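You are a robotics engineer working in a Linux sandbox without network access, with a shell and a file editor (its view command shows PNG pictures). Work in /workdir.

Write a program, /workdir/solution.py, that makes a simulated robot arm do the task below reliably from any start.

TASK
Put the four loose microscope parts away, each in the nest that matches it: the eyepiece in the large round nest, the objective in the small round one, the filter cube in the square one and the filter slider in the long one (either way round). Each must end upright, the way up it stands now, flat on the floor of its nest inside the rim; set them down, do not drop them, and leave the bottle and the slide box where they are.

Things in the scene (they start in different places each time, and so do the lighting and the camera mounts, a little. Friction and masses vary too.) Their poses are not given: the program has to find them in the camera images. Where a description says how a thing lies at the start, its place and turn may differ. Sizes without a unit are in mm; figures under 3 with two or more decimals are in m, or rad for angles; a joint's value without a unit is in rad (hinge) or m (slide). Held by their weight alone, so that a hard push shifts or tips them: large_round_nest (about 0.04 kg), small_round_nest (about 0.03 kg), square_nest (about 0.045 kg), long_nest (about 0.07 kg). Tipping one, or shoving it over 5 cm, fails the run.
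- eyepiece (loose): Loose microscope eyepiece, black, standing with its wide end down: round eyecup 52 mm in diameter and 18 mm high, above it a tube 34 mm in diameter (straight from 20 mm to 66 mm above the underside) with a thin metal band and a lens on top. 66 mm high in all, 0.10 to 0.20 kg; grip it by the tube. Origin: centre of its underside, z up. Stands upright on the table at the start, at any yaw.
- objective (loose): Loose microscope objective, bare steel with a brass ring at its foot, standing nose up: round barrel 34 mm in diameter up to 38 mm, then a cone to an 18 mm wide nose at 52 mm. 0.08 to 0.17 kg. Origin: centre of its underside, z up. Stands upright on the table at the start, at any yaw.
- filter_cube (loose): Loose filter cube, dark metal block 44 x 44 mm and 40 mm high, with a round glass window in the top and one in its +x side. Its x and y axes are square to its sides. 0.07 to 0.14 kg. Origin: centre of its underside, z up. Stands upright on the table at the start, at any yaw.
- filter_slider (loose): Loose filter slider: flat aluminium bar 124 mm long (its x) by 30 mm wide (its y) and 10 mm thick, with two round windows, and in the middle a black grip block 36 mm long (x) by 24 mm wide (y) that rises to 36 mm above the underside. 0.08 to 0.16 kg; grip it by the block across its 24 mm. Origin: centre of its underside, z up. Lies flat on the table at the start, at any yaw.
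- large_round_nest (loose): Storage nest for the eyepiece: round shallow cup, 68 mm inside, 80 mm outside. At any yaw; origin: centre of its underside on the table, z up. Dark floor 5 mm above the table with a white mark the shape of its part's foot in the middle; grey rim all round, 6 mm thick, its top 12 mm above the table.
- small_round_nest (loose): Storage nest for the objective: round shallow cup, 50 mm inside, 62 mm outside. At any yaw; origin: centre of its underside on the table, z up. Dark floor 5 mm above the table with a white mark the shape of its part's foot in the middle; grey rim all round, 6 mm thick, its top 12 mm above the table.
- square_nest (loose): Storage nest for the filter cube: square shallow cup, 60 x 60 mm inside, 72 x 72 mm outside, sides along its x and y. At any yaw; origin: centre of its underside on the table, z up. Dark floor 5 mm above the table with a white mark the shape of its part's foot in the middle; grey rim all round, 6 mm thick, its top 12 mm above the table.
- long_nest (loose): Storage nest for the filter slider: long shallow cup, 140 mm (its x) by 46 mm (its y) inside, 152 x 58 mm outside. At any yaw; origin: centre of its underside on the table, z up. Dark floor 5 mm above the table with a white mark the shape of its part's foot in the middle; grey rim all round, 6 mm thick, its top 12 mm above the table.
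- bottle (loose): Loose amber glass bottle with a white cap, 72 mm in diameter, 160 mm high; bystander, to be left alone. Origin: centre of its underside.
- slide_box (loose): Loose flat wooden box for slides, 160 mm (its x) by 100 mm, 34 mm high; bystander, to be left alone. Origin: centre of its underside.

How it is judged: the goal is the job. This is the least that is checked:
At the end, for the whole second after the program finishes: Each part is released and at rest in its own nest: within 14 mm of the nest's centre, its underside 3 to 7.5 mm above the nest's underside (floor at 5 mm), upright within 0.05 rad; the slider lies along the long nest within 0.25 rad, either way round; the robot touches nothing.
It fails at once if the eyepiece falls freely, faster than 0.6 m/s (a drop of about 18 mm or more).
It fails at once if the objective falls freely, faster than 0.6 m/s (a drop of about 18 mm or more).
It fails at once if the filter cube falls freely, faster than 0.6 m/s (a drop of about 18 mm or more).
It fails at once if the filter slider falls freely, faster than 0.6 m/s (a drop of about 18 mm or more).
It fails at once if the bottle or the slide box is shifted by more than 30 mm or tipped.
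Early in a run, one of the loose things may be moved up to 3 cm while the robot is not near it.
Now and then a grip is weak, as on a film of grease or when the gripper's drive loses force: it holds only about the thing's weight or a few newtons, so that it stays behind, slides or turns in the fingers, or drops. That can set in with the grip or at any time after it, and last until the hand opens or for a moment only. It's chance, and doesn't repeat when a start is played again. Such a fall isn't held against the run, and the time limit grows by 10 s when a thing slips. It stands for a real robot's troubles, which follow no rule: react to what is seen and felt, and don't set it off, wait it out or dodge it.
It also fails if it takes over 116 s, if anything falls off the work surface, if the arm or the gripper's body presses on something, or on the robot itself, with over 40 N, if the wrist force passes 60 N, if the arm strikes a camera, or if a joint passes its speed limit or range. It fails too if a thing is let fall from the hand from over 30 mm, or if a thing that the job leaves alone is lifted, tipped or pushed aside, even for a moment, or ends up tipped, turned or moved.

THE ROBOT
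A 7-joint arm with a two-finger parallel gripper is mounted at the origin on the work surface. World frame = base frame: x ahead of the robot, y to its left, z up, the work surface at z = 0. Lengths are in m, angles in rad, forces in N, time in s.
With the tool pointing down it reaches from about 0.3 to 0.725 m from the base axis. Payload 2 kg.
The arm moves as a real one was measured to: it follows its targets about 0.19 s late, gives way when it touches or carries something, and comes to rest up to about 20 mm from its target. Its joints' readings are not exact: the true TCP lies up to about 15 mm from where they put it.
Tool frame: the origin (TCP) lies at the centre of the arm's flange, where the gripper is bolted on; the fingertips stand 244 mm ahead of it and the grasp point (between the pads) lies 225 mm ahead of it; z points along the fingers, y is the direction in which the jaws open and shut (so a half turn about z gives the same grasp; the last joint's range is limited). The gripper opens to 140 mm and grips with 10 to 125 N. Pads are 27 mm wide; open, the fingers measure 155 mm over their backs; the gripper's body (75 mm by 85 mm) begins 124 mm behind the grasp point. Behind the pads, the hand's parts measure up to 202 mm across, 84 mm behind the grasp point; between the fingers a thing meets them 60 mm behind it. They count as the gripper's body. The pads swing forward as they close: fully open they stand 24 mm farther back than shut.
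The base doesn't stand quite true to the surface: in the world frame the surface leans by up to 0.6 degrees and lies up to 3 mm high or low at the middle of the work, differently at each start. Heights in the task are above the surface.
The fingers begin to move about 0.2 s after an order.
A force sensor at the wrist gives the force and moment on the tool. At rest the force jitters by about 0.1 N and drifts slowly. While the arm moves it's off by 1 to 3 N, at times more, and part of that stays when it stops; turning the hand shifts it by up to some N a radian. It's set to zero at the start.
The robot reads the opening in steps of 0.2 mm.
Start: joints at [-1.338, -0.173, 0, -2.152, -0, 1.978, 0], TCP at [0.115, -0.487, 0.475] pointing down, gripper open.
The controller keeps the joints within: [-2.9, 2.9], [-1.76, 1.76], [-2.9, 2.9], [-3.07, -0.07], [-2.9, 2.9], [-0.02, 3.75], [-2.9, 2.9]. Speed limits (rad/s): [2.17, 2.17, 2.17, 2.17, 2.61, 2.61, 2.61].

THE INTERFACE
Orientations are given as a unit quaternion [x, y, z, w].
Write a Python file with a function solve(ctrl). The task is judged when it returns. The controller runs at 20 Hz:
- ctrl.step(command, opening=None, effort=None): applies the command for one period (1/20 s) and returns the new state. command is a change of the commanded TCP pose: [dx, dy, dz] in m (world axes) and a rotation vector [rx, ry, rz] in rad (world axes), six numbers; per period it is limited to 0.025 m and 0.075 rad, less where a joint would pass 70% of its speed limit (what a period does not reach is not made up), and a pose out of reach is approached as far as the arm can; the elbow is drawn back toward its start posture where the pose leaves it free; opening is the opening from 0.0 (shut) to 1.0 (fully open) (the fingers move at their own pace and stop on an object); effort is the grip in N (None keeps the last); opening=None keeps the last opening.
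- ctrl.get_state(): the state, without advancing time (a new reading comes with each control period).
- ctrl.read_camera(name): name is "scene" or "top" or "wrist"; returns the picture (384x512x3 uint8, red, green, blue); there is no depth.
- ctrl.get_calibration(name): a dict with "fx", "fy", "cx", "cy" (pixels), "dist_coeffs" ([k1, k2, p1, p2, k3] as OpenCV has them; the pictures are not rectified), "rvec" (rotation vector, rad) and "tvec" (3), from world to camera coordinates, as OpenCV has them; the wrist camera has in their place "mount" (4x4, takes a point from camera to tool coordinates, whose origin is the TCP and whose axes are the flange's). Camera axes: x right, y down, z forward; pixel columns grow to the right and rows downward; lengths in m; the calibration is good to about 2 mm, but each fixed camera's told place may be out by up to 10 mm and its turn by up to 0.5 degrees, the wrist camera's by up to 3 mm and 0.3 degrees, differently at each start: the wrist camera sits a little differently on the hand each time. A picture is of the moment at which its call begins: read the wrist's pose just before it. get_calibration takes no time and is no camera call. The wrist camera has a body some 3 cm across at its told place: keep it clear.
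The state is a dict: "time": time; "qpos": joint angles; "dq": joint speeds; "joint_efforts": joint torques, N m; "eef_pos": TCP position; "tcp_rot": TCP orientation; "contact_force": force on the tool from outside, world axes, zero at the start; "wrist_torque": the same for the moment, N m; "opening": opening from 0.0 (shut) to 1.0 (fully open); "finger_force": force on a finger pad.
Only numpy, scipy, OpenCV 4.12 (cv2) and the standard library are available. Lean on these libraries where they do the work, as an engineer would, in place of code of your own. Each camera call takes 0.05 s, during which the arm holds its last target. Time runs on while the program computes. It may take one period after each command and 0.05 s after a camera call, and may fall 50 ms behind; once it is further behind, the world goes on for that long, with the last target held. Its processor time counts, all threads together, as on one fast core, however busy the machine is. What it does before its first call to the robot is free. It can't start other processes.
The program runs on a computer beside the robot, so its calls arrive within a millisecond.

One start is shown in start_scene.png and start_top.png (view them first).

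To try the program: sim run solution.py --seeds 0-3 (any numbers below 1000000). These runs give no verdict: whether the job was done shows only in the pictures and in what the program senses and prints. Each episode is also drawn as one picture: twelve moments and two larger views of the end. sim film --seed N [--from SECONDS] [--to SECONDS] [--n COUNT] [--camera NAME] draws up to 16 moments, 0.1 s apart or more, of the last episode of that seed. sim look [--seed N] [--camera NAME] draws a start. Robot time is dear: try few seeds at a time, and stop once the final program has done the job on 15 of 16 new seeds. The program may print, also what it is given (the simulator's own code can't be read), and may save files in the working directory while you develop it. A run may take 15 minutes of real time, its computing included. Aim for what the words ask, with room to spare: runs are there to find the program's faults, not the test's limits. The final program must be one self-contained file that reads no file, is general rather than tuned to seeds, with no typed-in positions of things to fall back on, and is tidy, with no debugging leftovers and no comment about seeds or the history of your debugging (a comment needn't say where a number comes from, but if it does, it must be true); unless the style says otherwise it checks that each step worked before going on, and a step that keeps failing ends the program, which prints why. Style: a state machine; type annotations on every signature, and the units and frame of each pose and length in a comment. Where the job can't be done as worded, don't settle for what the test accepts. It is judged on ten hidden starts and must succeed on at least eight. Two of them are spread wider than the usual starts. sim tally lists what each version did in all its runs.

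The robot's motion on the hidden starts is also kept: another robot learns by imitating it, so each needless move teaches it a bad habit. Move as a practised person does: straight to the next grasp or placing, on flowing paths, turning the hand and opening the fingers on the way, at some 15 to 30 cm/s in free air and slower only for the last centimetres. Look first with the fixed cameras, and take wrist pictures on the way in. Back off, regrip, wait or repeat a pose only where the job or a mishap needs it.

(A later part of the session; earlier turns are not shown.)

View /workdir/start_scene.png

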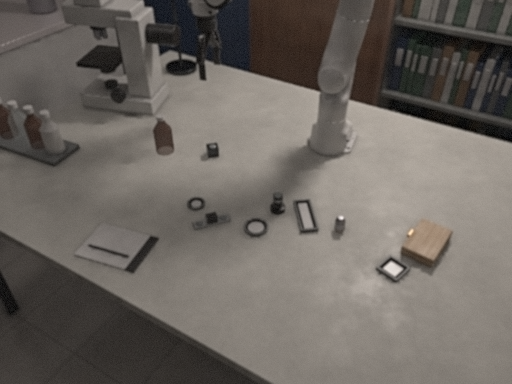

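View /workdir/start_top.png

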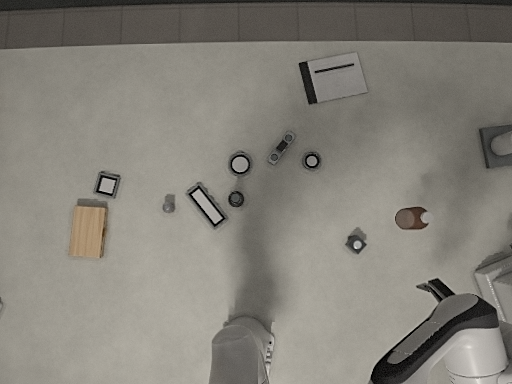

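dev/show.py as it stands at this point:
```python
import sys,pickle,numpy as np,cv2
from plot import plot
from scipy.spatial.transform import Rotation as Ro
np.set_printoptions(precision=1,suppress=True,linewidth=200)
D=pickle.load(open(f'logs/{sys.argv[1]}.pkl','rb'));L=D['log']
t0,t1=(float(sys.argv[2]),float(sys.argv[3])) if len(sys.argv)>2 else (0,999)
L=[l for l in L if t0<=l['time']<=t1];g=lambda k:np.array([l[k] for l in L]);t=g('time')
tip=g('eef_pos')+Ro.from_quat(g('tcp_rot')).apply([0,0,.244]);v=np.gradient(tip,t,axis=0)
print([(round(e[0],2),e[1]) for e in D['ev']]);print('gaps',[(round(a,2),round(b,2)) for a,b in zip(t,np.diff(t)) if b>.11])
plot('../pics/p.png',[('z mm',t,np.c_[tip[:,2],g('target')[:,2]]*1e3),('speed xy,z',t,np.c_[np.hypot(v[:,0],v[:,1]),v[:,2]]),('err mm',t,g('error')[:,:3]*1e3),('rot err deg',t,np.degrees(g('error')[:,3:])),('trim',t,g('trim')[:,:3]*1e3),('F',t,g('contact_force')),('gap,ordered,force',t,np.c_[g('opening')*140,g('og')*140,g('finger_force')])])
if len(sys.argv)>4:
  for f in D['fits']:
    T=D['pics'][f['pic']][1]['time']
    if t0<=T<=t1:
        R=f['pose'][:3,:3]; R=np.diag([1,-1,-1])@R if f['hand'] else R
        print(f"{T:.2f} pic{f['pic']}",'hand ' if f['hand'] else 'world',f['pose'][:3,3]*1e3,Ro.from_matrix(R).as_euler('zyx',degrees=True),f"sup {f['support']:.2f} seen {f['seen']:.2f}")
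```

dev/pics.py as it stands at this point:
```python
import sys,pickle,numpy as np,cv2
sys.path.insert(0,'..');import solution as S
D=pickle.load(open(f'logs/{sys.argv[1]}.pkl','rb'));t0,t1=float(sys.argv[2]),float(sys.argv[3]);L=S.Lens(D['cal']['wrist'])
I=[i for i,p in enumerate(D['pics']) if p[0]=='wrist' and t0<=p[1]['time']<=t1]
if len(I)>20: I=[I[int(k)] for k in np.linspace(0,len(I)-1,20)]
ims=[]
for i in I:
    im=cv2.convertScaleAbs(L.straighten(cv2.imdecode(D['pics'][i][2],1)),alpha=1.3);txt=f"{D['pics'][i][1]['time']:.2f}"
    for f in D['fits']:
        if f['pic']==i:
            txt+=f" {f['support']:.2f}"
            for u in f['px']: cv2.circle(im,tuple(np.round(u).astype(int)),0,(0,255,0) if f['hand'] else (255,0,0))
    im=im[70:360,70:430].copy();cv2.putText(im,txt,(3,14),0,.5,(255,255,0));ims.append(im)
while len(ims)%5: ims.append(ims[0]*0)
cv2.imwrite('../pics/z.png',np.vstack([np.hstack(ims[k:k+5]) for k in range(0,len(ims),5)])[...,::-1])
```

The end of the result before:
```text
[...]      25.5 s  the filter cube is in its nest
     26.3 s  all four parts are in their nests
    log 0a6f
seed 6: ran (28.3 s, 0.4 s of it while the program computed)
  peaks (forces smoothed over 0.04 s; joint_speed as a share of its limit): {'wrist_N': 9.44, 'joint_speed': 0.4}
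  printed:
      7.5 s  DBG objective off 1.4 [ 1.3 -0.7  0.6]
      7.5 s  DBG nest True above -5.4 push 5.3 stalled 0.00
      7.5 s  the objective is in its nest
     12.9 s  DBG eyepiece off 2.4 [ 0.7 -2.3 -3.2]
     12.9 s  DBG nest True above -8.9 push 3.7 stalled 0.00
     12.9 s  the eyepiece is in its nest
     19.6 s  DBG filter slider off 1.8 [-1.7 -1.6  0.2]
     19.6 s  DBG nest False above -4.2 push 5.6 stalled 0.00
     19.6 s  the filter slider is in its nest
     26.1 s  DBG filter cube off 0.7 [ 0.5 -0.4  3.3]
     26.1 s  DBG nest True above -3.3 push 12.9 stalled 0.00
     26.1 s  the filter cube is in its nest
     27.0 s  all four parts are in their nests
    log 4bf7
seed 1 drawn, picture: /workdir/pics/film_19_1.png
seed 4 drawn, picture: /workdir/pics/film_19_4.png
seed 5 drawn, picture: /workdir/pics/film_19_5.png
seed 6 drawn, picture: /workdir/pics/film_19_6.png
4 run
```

```bash
cd /workdir/dev; cat > t8.py <<'E'
import sys,pickle,numpy as np,glob
np.set_printoptions(precision=1,suppress=True,linewidth=200)
hs=sys.argv[1:];rows=[];names=['eyepiece','objective','filter cube','filter slider']
for r,h in enumerate(hs):
    D=pickle.load(open(f'logs/{h}.pkl','rb'));ev=D['ev'];seen=set()
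    for k,e in enumerate(ev):
        if e[1]=='grip' and e[2] not in seen:
            seen.add(e[2]);f=[f for f in D['fits'] if f['pic']<e[3] and not f['hand'] and f['support']>.6]
            p=[f['pose'][:3,3] for f in f[-6:]];tip=D['pics'][e[3]][1]['eef_pos'];p=[x for x in p if np.linalg.norm((x-tip)[:2])<.02][-1];rows.append((r,names.index(e[2]),p))
        if e[1]=='release' and ev[k-1][1]=='carry':
            f=[f for f in D['fits'] if ev[k-1][3]<=f['pic']<e[3] and not f['hand'] and f['support']>.7]
            print(h,e[2],' '.join(f"{x['pose'][2,3]*1e3:.1f}({x['seen']:.1f})" for x in f))
            rows.append((r,4+names.index(e[2]),f[-1]['pose'][:3,3]))
A=np.zeros((len(rows),8+3*len(hs)+1));b=[]
for i,(r,k,p) in enumerate(rows): A[i,k]=1;A[i,8+3*r:11+3*r]=[1,p[0]-.5,p[1]];A[i,-1]=np.hypot(*p[:2])-.55;b.append(p[2]*1e3)
A=A[:,[i for i in range(A.shape[1]) if i!=3]];x=np.linalg.lstsq(A,b,rcond=None)[0];print('bias rel. slider (eye obj cube | nests)',x[:7],'res',np.std(A@x-b))
E
python3 t8.py 1910 6711 0a6f 4bf7 4e53 097e; python3 show.py 1910 8 25
```

View /workdir/pics/p.png

```text
1910 filter cube 3.6(0.8) 3.7(0.5) 3.7(0.3) 3.8(0.4) 3.8(0.3) 3.8(0.3)
1910 eyepiece 3.6(1.0) 4.4(1.0) 5.3(0.8) 5.3(0.6) 5.5(0.6)
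1910 objective 10.5(1.0) 10.7(1.0) 10.5(0.8) 10.4(0.6) 10.3(0.5)
1910 filter slider 4.9(0.3)
6711 filter slider 4.3(0.6) 4.4(0.3) 4.6(0.4) 4.8(0.4) 4.9(0.3) 4.9(0.3)
6711 eyepiece 14.4(0.7) 14.7(0.7) 14.7(0.5) 14.8(0.5) 14.6(0.4) 14.6(0.3)
6711 filter cube 11.7(0.5) 11.8(0.3) 11.9(0.3) 11.9(0.4) 11.9(0.3) 11.9(0.3) 11.9(0.3)
6711 objective 9.7(1.0) 10.4(1.0) 11.0(1.0) 11.3(0.7) 11.9(0.6) 12.4(0.5)
0a6f filter slider 3.4(0.6) 3.5(0.3) 3.5(0.3) 3.5(0.3) 3.5(0.3) 3.6(0.3)
0a6f eyepiece 10.1(0.7) 10.4(0.8) 10.3(0.7) 10.4(0.5) 10.3(0.5) 10.2(0.3) 9.8(0.3)
0a6f objective 4.7(0.3) 4.9(0.2) 5.1(0.4) 5.4(0.5) 5.5(0.5) 5.4(0.4) 5.4(0.4)
0a6f filter cube 6.3(1.0) 7.2(1.0) 7.8(0.7) 8.1(0.6) 8.2(0.5) 8.1(0.5)
4bf7 objective 7.4(1.0) 8.5(1.0) 9.4(1.0) 9.5(0.7) 9.5(0.6)
4bf7 eyepiece 13.8(0.6) 13.8(0.5) 13.5(0.4) 13.5(0.5) 13.3(0.5)
4bf7 filter slider 10.4(0.3) 10.8(1.0) 11.0(1.0) 11.4(1.0) 11.5(0.5) 11.5(0.4)
4bf7 filter cube 9.6(0.8) 10.2(1.0) 10.0(1.0) 10.1(0.8) 10.4(0.6) 10.6(0.5) 10.7(0.5)
4e53 filter cube 8.5(0.7) 9.0(1.0) 8.8(1.0) 9.1(0.7) 9.0(0.5) 8.9(0.6) 8.9(0.5) 8.9(0.4) 8.9(0.5)
4e53 objective 4.9(1.0) 5.2(1.0) 5.1(1.0) 5.0(0.6) 4.8(0.6) 4.5(0.4) 4.2(0.3) 4.1(0.3) 3.8(0.4)
4e53 filter slider 5.5(0.8) 5.5(1.0) 5.2(1.0) 5.0(0.5) 5.0(0.3) 5.0(0.3) 4.9(0.4) 4.9(0.3) 4.9(0.3)
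4e53 eyepiece -0.5(1.0) 0.1(1.0) 0.6(0.9) 0.2(0.6) -0.0(0.5) -0.1(0.3) 0.0(0.3) 0.1(0.3) 0.1(0.3)
097e eyepiece 5.9(0.2) 6.0(0.4) 5.7(0.5) 5.7(0.5)
097e filter cube 5.5(0.7) 7.5(1.0) 8.2(1.0) 8.2(0.6) 8.3(0.5) 8.2(0.5) 8.2(0.3) 8.2(0.3)
097e objective 11.3(0.8) 11.5(0.9) 11.8(0.7) 11.9(0.7) 11.7(0.5) 11.3(0.6) 11.0(0.7) 10.5(0.6)
097e objective 10.2(0.7) 9.9(0.7) 9.5(0.6)
097e filter slider 9.6(0.4) 9.9(0.6) 10.2(0.7) 10.7(0.8) 11.2(0.8) 11.2(0.6) 10.9(0.4) 10.7(0.5) 10.7(0.3) 10.7(0.3) 10.6(0.3) 10.4(0.3) 10.2(0.3)
bias rel. slider (eye obj cube | nests) [-1.  -2.4  1.   6.4  6.8  5.2  3.5] res 1.6967158792999235
[(0.0, 'survey'), (0.62, 'choose'), (0.62, 'reach'), (3.33, 'grip'), (3.98, 'carry'), (7.08, 'release'), (7.53, 'choose'), (7.53, 'reach'), (10.22, 'grip'), (10.88, 'carry'), (13.57, 'release'), (14.03, 'choose'), (14.03, 'reach'), (16.38, 'grip'), (17.02, 'carry'), (17.32, 'set_down'), (18.62, 'release'), (19.07, 'choose'), (19.07, 'reach'), (19.32, 'grip'), (19.98, 'carry'), (23.93, 'release'), (24.38, 'choose'), (24.38, 'reach'), (26.98, 'grip'), (27.62, 'carry'), (30.38, 'release'), (30.82, 'choose'), (30.82, 'leave')]
gaps []
```

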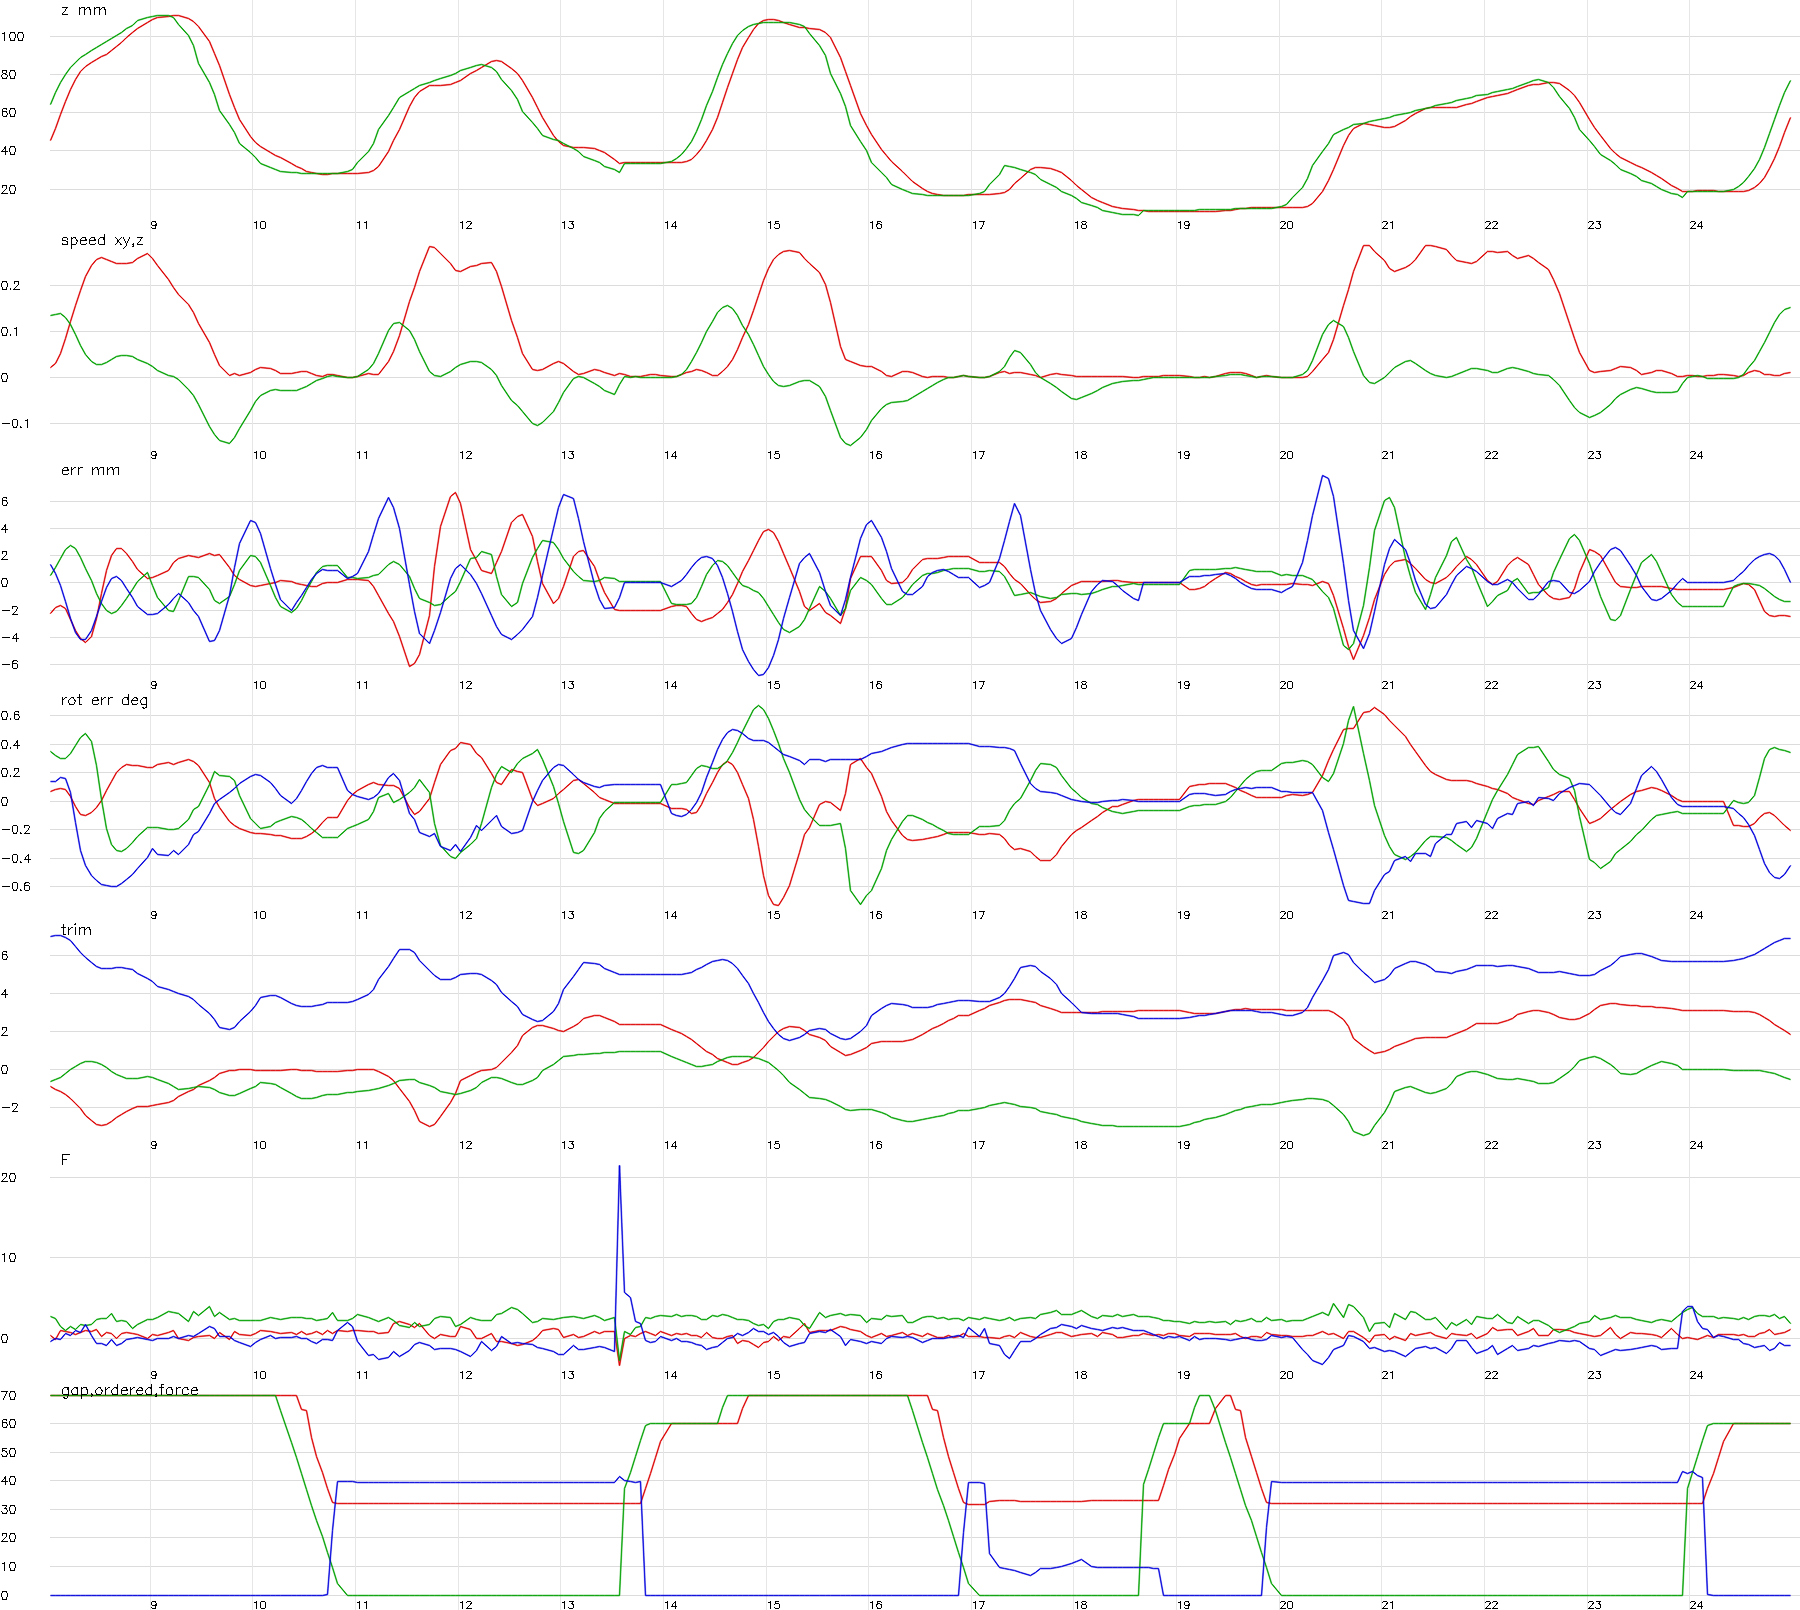

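```bash
cd /workdir/dev; python3 show.py 1910 25 31 f | grep world; python3 pics.py 1910 26 31;cp ../pics/z.png ../pics/z2.png; python3 show.py 1910 22.5 24.5 f;  python3 pics.py 1910 16.8 24.5
```

View /workdir/pics/z2.png

View /workdir/pics/z.png

```text
25.57 pic91 world [ 380.  -208.1    2.8] [74.3  0.1 -0.4] sup 0.87 seen 0.90
25.77 pic92 world [ 380.  -208.1    2.5] [74.4  0.1 -0.4] sup 0.85 seen 1.00
25.98 pic93 world [ 380.2 -208.1    2.3] [74.4 -0.1 -0.3] sup 0.85 seen 0.98
26.18 pic94 world [ 380.3 -208.1    2.3] [74.4 -0.  -0.1] sup 0.88 seen 0.86
26.38 pic95 world [ 380.3 -207.9    2.3] [74.5  0.1 -0.1] sup 0.88 seen 1.00
26.57 pic96 world [ 380.5 -207.5    2.3] [74.5 -0.1 -0.3] sup 0.88 seen 1.00
26.77 pic97 world [ 380.9 -206.9    2.1] [74.5 -0.1 -0.2] sup 0.86 seen 1.00
29.18 pic107 world [574.6  74.    4.9] [41.  -0.1 -0. ] sup 1.00 seen 0.31
29.38 pic108 world [574.6  74.    4.9] [41.  0. -0.] sup 0.00 seen 0.12
29.57 pic109 world [574.6  74.    4.9] [41.  0. -0.] sup 0.00 seen 0.01
29.77 pic110 world [574.6  74.    4.9] [41.  0. -0.] sup 0.00 seen 0.19
29.98 pic111 world [574.6  74.    4.9] [41.  0. -0.] sup 0.00 seen 0.19
30.77 pic113 world [577.3  73.8   7.6] [41.1 -0.7 -0.3] sup 0.88 seen 1.00
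30.77 pic113 world [574.6  74.    4.9] [41.  0. -0.] sup 0.00 seen 0.19
[(0.0, 'survey'), (0.62, 'choose'), (0.62, 'reach'), (3.33, 'grip'), (3.98, 'carry'), (7.08, 'release'), (7.53, 'choose'), (7.53, 'reach'), (10.22, 'grip'), (10.88, 'carry'), (13.57, 'release'), (14.03, 'choose'), (14.03, 'reach'), (16.38, 'grip'), (17.02, 'carry'), (17.32, 'set_down'), (18.62, 'release'), (19.07, 'choose'), (19.07, 'reach'), (19.32, 'grip'), (19.98, 'carry'), (23.93, 'release'), (24.38, 'choose'), (24.38, 'reach'), (26.98, 'grip'), (27.62, 'carry'), (30.38, 'release'), (30.82, 'choose'), (30.82, 'leave')]
gaps []
22.52 pic83 hand  [ -0.    0.3 258.4] [-8.1  0.1  0.1] sup 0.65 seen 0.84
22.52 pic83 world [ 561.2 -199.6   10.7] [-0.  -0.2 -0.1] sup 1.00 seen 1.00
22.73 pic84 hand  [ -0.1   0.3 258.4] [-8.1  0.1  0.1] sup 0.57 seen 0.84
22.73 pic84 world [ 561.2 -200.8   10.5] [-0.  -0.1 -0. ] sup 1.00 seen 0.78
22.93 pic85 hand  [ -0.1   0.3 258.4] [-8.1  0.1  0.1] sup 0.58 seen 0.84
22.93 pic85 world [ 561.1 -201.1   10.4] [-0.  -0.1 -0.1] sup 0.87 seen 0.58
23.12 pic86 hand  [ -0.1   0.3 258.4] [-8.1  0.1  0.1] sup 0.57 seen 0.84
23.12 pic86 world [ 560.9 -200.8   10.3] [-0. -0. -0.] sup 0.89 seen 0.48
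23.32 pic87 hand  [ -0.1   0.3 258.4] [-8.1  0.1  0.1] sup 0.58 seen 0.84
23.52 pic88 hand  [ -0.1   0.3 258.5] [-8.1  0.1  0.1] sup 0.51 seen 0.84
23.52 pic88 hand  [ -2.6  -0.1 251.4] [-8.1  0.3  0.1] sup 0.79 seen 0.83
23.52 pic88 hand  [  0.3   0.2 261.9] [-8.1 -1.3  0.1] sup 0.42 seen 0.84
23.52 pic88 hand  [  2.4   0.2 269.6] [-8.1 -0.9  0.1] sup 0.41 seen 0.84
23.52 pic88 hand  [ -2.1   0.8 277.8] [-8.1  2.3  0.1] sup 0.25 seen 0.85
23.52 pic88 hand  [  0.6   0.3 250.2] [-8.  -6.7  0.1] sup 0.52 seen 0.82
23.52 pic88 hand  [ -1.7   0.1 255.3] [-8.1  2.5  0.1] sup 0.63 seen 0.84
23.73 pic89 hand  [ -2.6  -0.1 251.4] [-8.1  0.3  0.1] sup 0.76 seen 0.83
24.32 pic90 world [ 560.  -198.3   10.6] [ 0.5 -0.5 -0.1] sup 0.46 seen 1.00
24.32 pic90 world [ 561.4 -197.8    6. ] [ 0.8 -0.8 -0.6] sup 0.70 seen 1.00
24.32 pic90 world [ 561.3 -202.9   10.3] [-0.  -0.  -0.1] sup 0.85 seen 0.42
```

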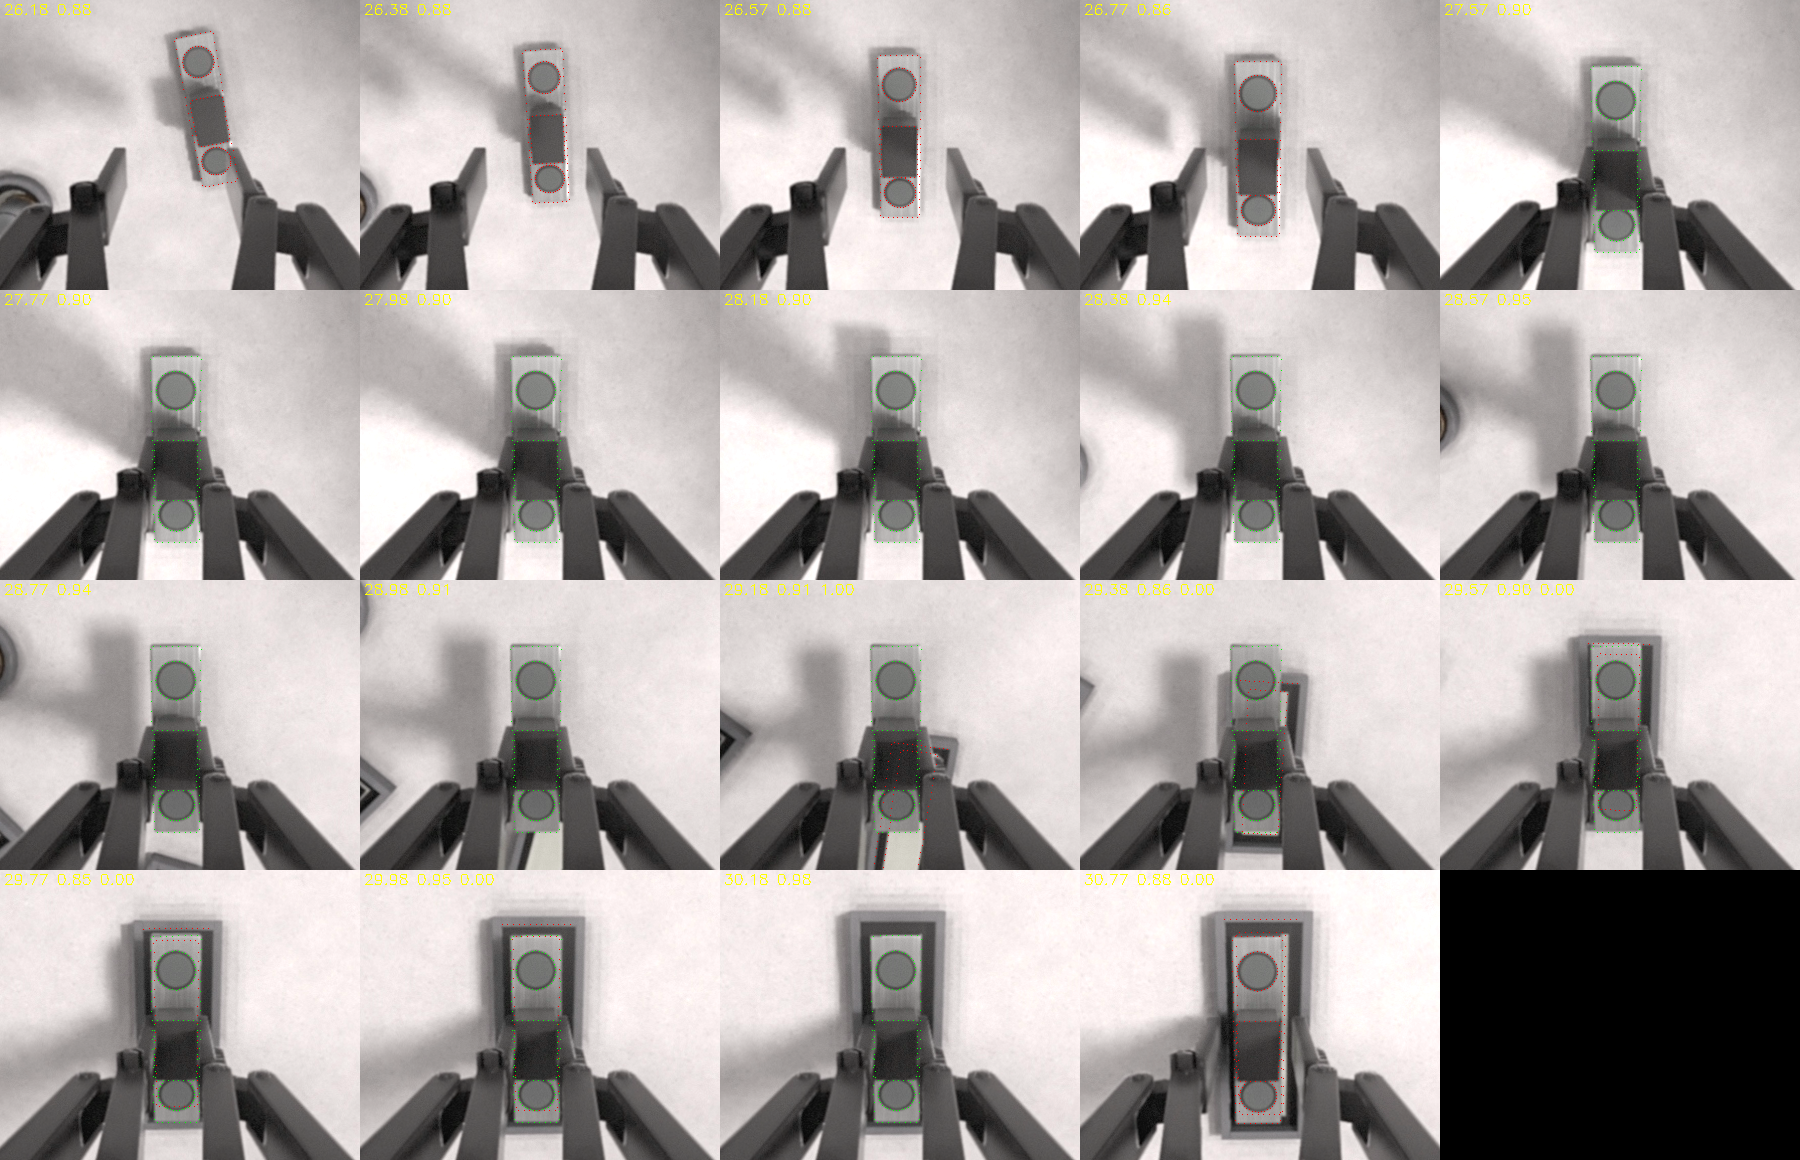

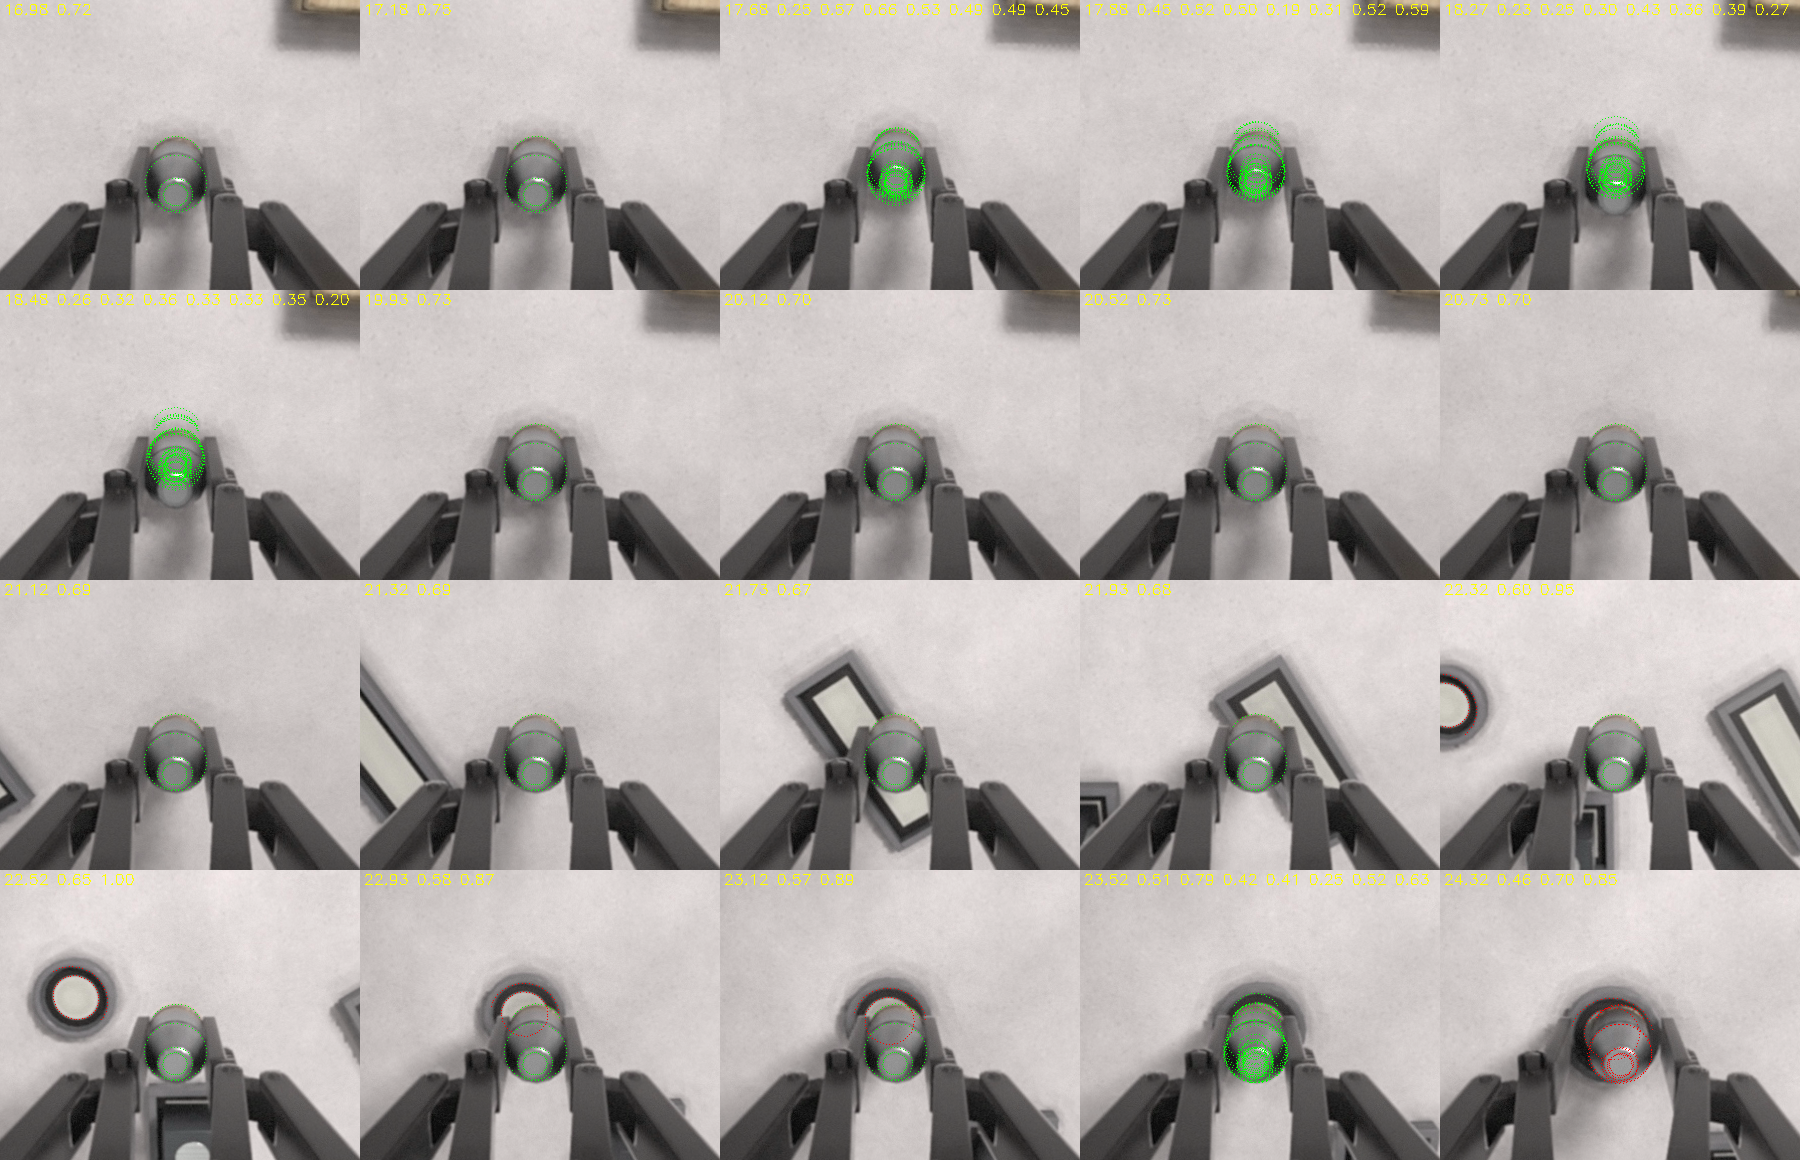

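```bash
cd /workdir/dev; cat > t9.py <<'E'
import sys;sys.argv=['','1910','6711','0a6f','4bf7','4e53','097e']
exec(open('t8.py').read().replace("            print(h,e[2]","            str((h,e[2]").replace("for x in f))","for x in f)))"))
import cv2,dataclasses as dc
exec(open('t7.py').read().split('C=[]')[0])
C=[];tiles=[]
for i,(r,k,p) in enumerate(rows):
    if k!=1: continue
    z=(A[i]@x-x[1])/1e3;D=pickle.load(open(f'logs/{hs[r]}.pkl','rb'));e=[e for e in D['ev'] if e[1]=='grip' and e[2]=='objective'][0]
    fs=[f for f in D['fits'] if e[3]-5<=f['pic']<e[3] and not f['hand'] and np.linalg.norm((f['pose'][:3,3]-p)[:2])<.01]
    for f in fs:
        cu,hv,wv=get(D,f['pic']);P=f['pose'].copy();o=wv.pose[:3,3];P[:3,3]=o+(P[:3,3]-o)*(z-o[2])/(P[2,3]-o[2]);C.append((cu,wv,P,r))
Ly,ci=S.Layer,S.circle
def score(v,verbose=False):
    r0,r1,z1,r2,r3,z3=np.array(v)/1e3
    sh=dc.replace(S.OBJECTIVE,layers=(Ly(ci(r1),0,z1,1),Ly(ci(r2),.052,.052,1),Ly(ci(r3),z3,z3,1)));Z=[];U=[]
    for cu,wv,P,r in C:
        e=S.visible_edges(sh,wv,P);ft=e.points[:,2]==0;e.points[ft,:2]*=max(r0,1e-3)/r1
        keep=np.ones(len(ft),bool)
        if r0==0: keep&=~ft
        if r2<.003: keep&=e.points[:,2]!=.052
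        e=S.Edges(e.points[keep],e.along[keep],e.outward[keep],e.contrast[keep])
        g=cu.fit(e,wv,P,(.02,.02,.007,.01,.01,.1));Z.append((g.pose[2,3]-P[2,3])*1e3);U.append(g.support)
    return f'{v} z {np.mean(Z):.1f}+-{np.std(Z):.1f} max {np.abs(Z).max():.1f} sup {np.mean(U):.3f} min {np.min(U):.2f}'
b=[17,17,38,9,6.2,52.5];print(len(C),score(b))
for i,vs in enumerate([(0,16.5,17.5,18),(16.6,17.4),(35,36,37,39),(2,8.2,8.6,9.4),(5.8,6,6.5),(52,53.2)]):
    for v in vs: c=list(b);c[i]=v;print(score(c))
E
python3 t9.py
```

```text
bias rel. slider (eye obj cube | nests) [-1.  -2.4  1.   6.4  6.8  5.2  3.5] res 1.6967158792999235
33 [17, 17, 38, 9, 6.2, 52.5] z -1.8+-2.2 max 6.5 sup 0.720 min 0.57
[0, 17, 38, 9, 6.2, 52.5] z 0.6+-4.2 max 13.7 sup 0.697 min 0.50
[16.5, 17, 38, 9, 6.2, 52.5] z -0.3+-2.4 max 5.4 sup 0.710 min 0.51
[17.5, 17, 38, 9, 6.2, 52.5] z -3.3+-2.0 max 7.9 sup 0.707 min 0.56
[18, 17, 38, 9, 6.2, 52.5] z -4.6+-2.3 max 9.4 sup 0.691 min 0.52
[17, 16.6, 38, 9, 6.2, 52.5] z 1.4+-2.5 max 5.0 sup 0.723 min 0.58
[17, 17.4, 38, 9, 6.2, 52.5] z -5.0+-2.4 max 9.7 sup 0.698 min 0.50
[17, 17, 35, 9, 6.2, 52.5] z 3.1+-3.9 max 11.6 sup 0.713 min 0.59
[17, 17, 36, 9, 6.2, 52.5] z 1.4+-3.4 max 10.2 sup 0.716 min 0.56
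[17, 17, 37, 9, 6.2, 52.5] z -0.5+-2.4 max 6.0 sup 0.719 min 0.56
[17, 17, 39, 9, 6.2, 52.5] z -3.2+-2.2 max 7.4 sup 0.699 min 0.56
[17, 17, 38, 2, 6.2, 52.5] z -0.7+-2.8 max 7.4 sup 0.754 min 0.53
[17, 17, 38, 8.2, 6.2, 52.5] z -1.1+-2.4 max 5.3 sup 0.693 min 0.57
[17, 17, 38, 8.6, 6.2, 52.5] z -1.4+-2.0 max 4.7 sup 0.701 min 0.55
[17, 17, 38, 9.4, 6.2, 52.5] z -2.1+-2.6 max 7.4 sup 0.732 min 0.55
[17, 17, 38, 9, 5.8, 52.5] z -1.4+-2.2 max 6.1 sup 0.696 min 0.52
[17, 17, 38, 9, 6, 52.5] z -1.6+-2.2 max 5.9 sup 0.713 min 0.57
[17, 17, 38, 9, 6.5, 52.5] z -2.1+-2.0 max 6.8 sup 0.723 min 0.60
[17, 17, 38, 9, 6.2, 52] z -1.8+-2.2 max 6.4 sup 0.716 min 0.55
[17, 17, 38, 9, 6.2, 53.2] z -1.9+-2.0 max 6.5 sup 0.719 min 0.56
```

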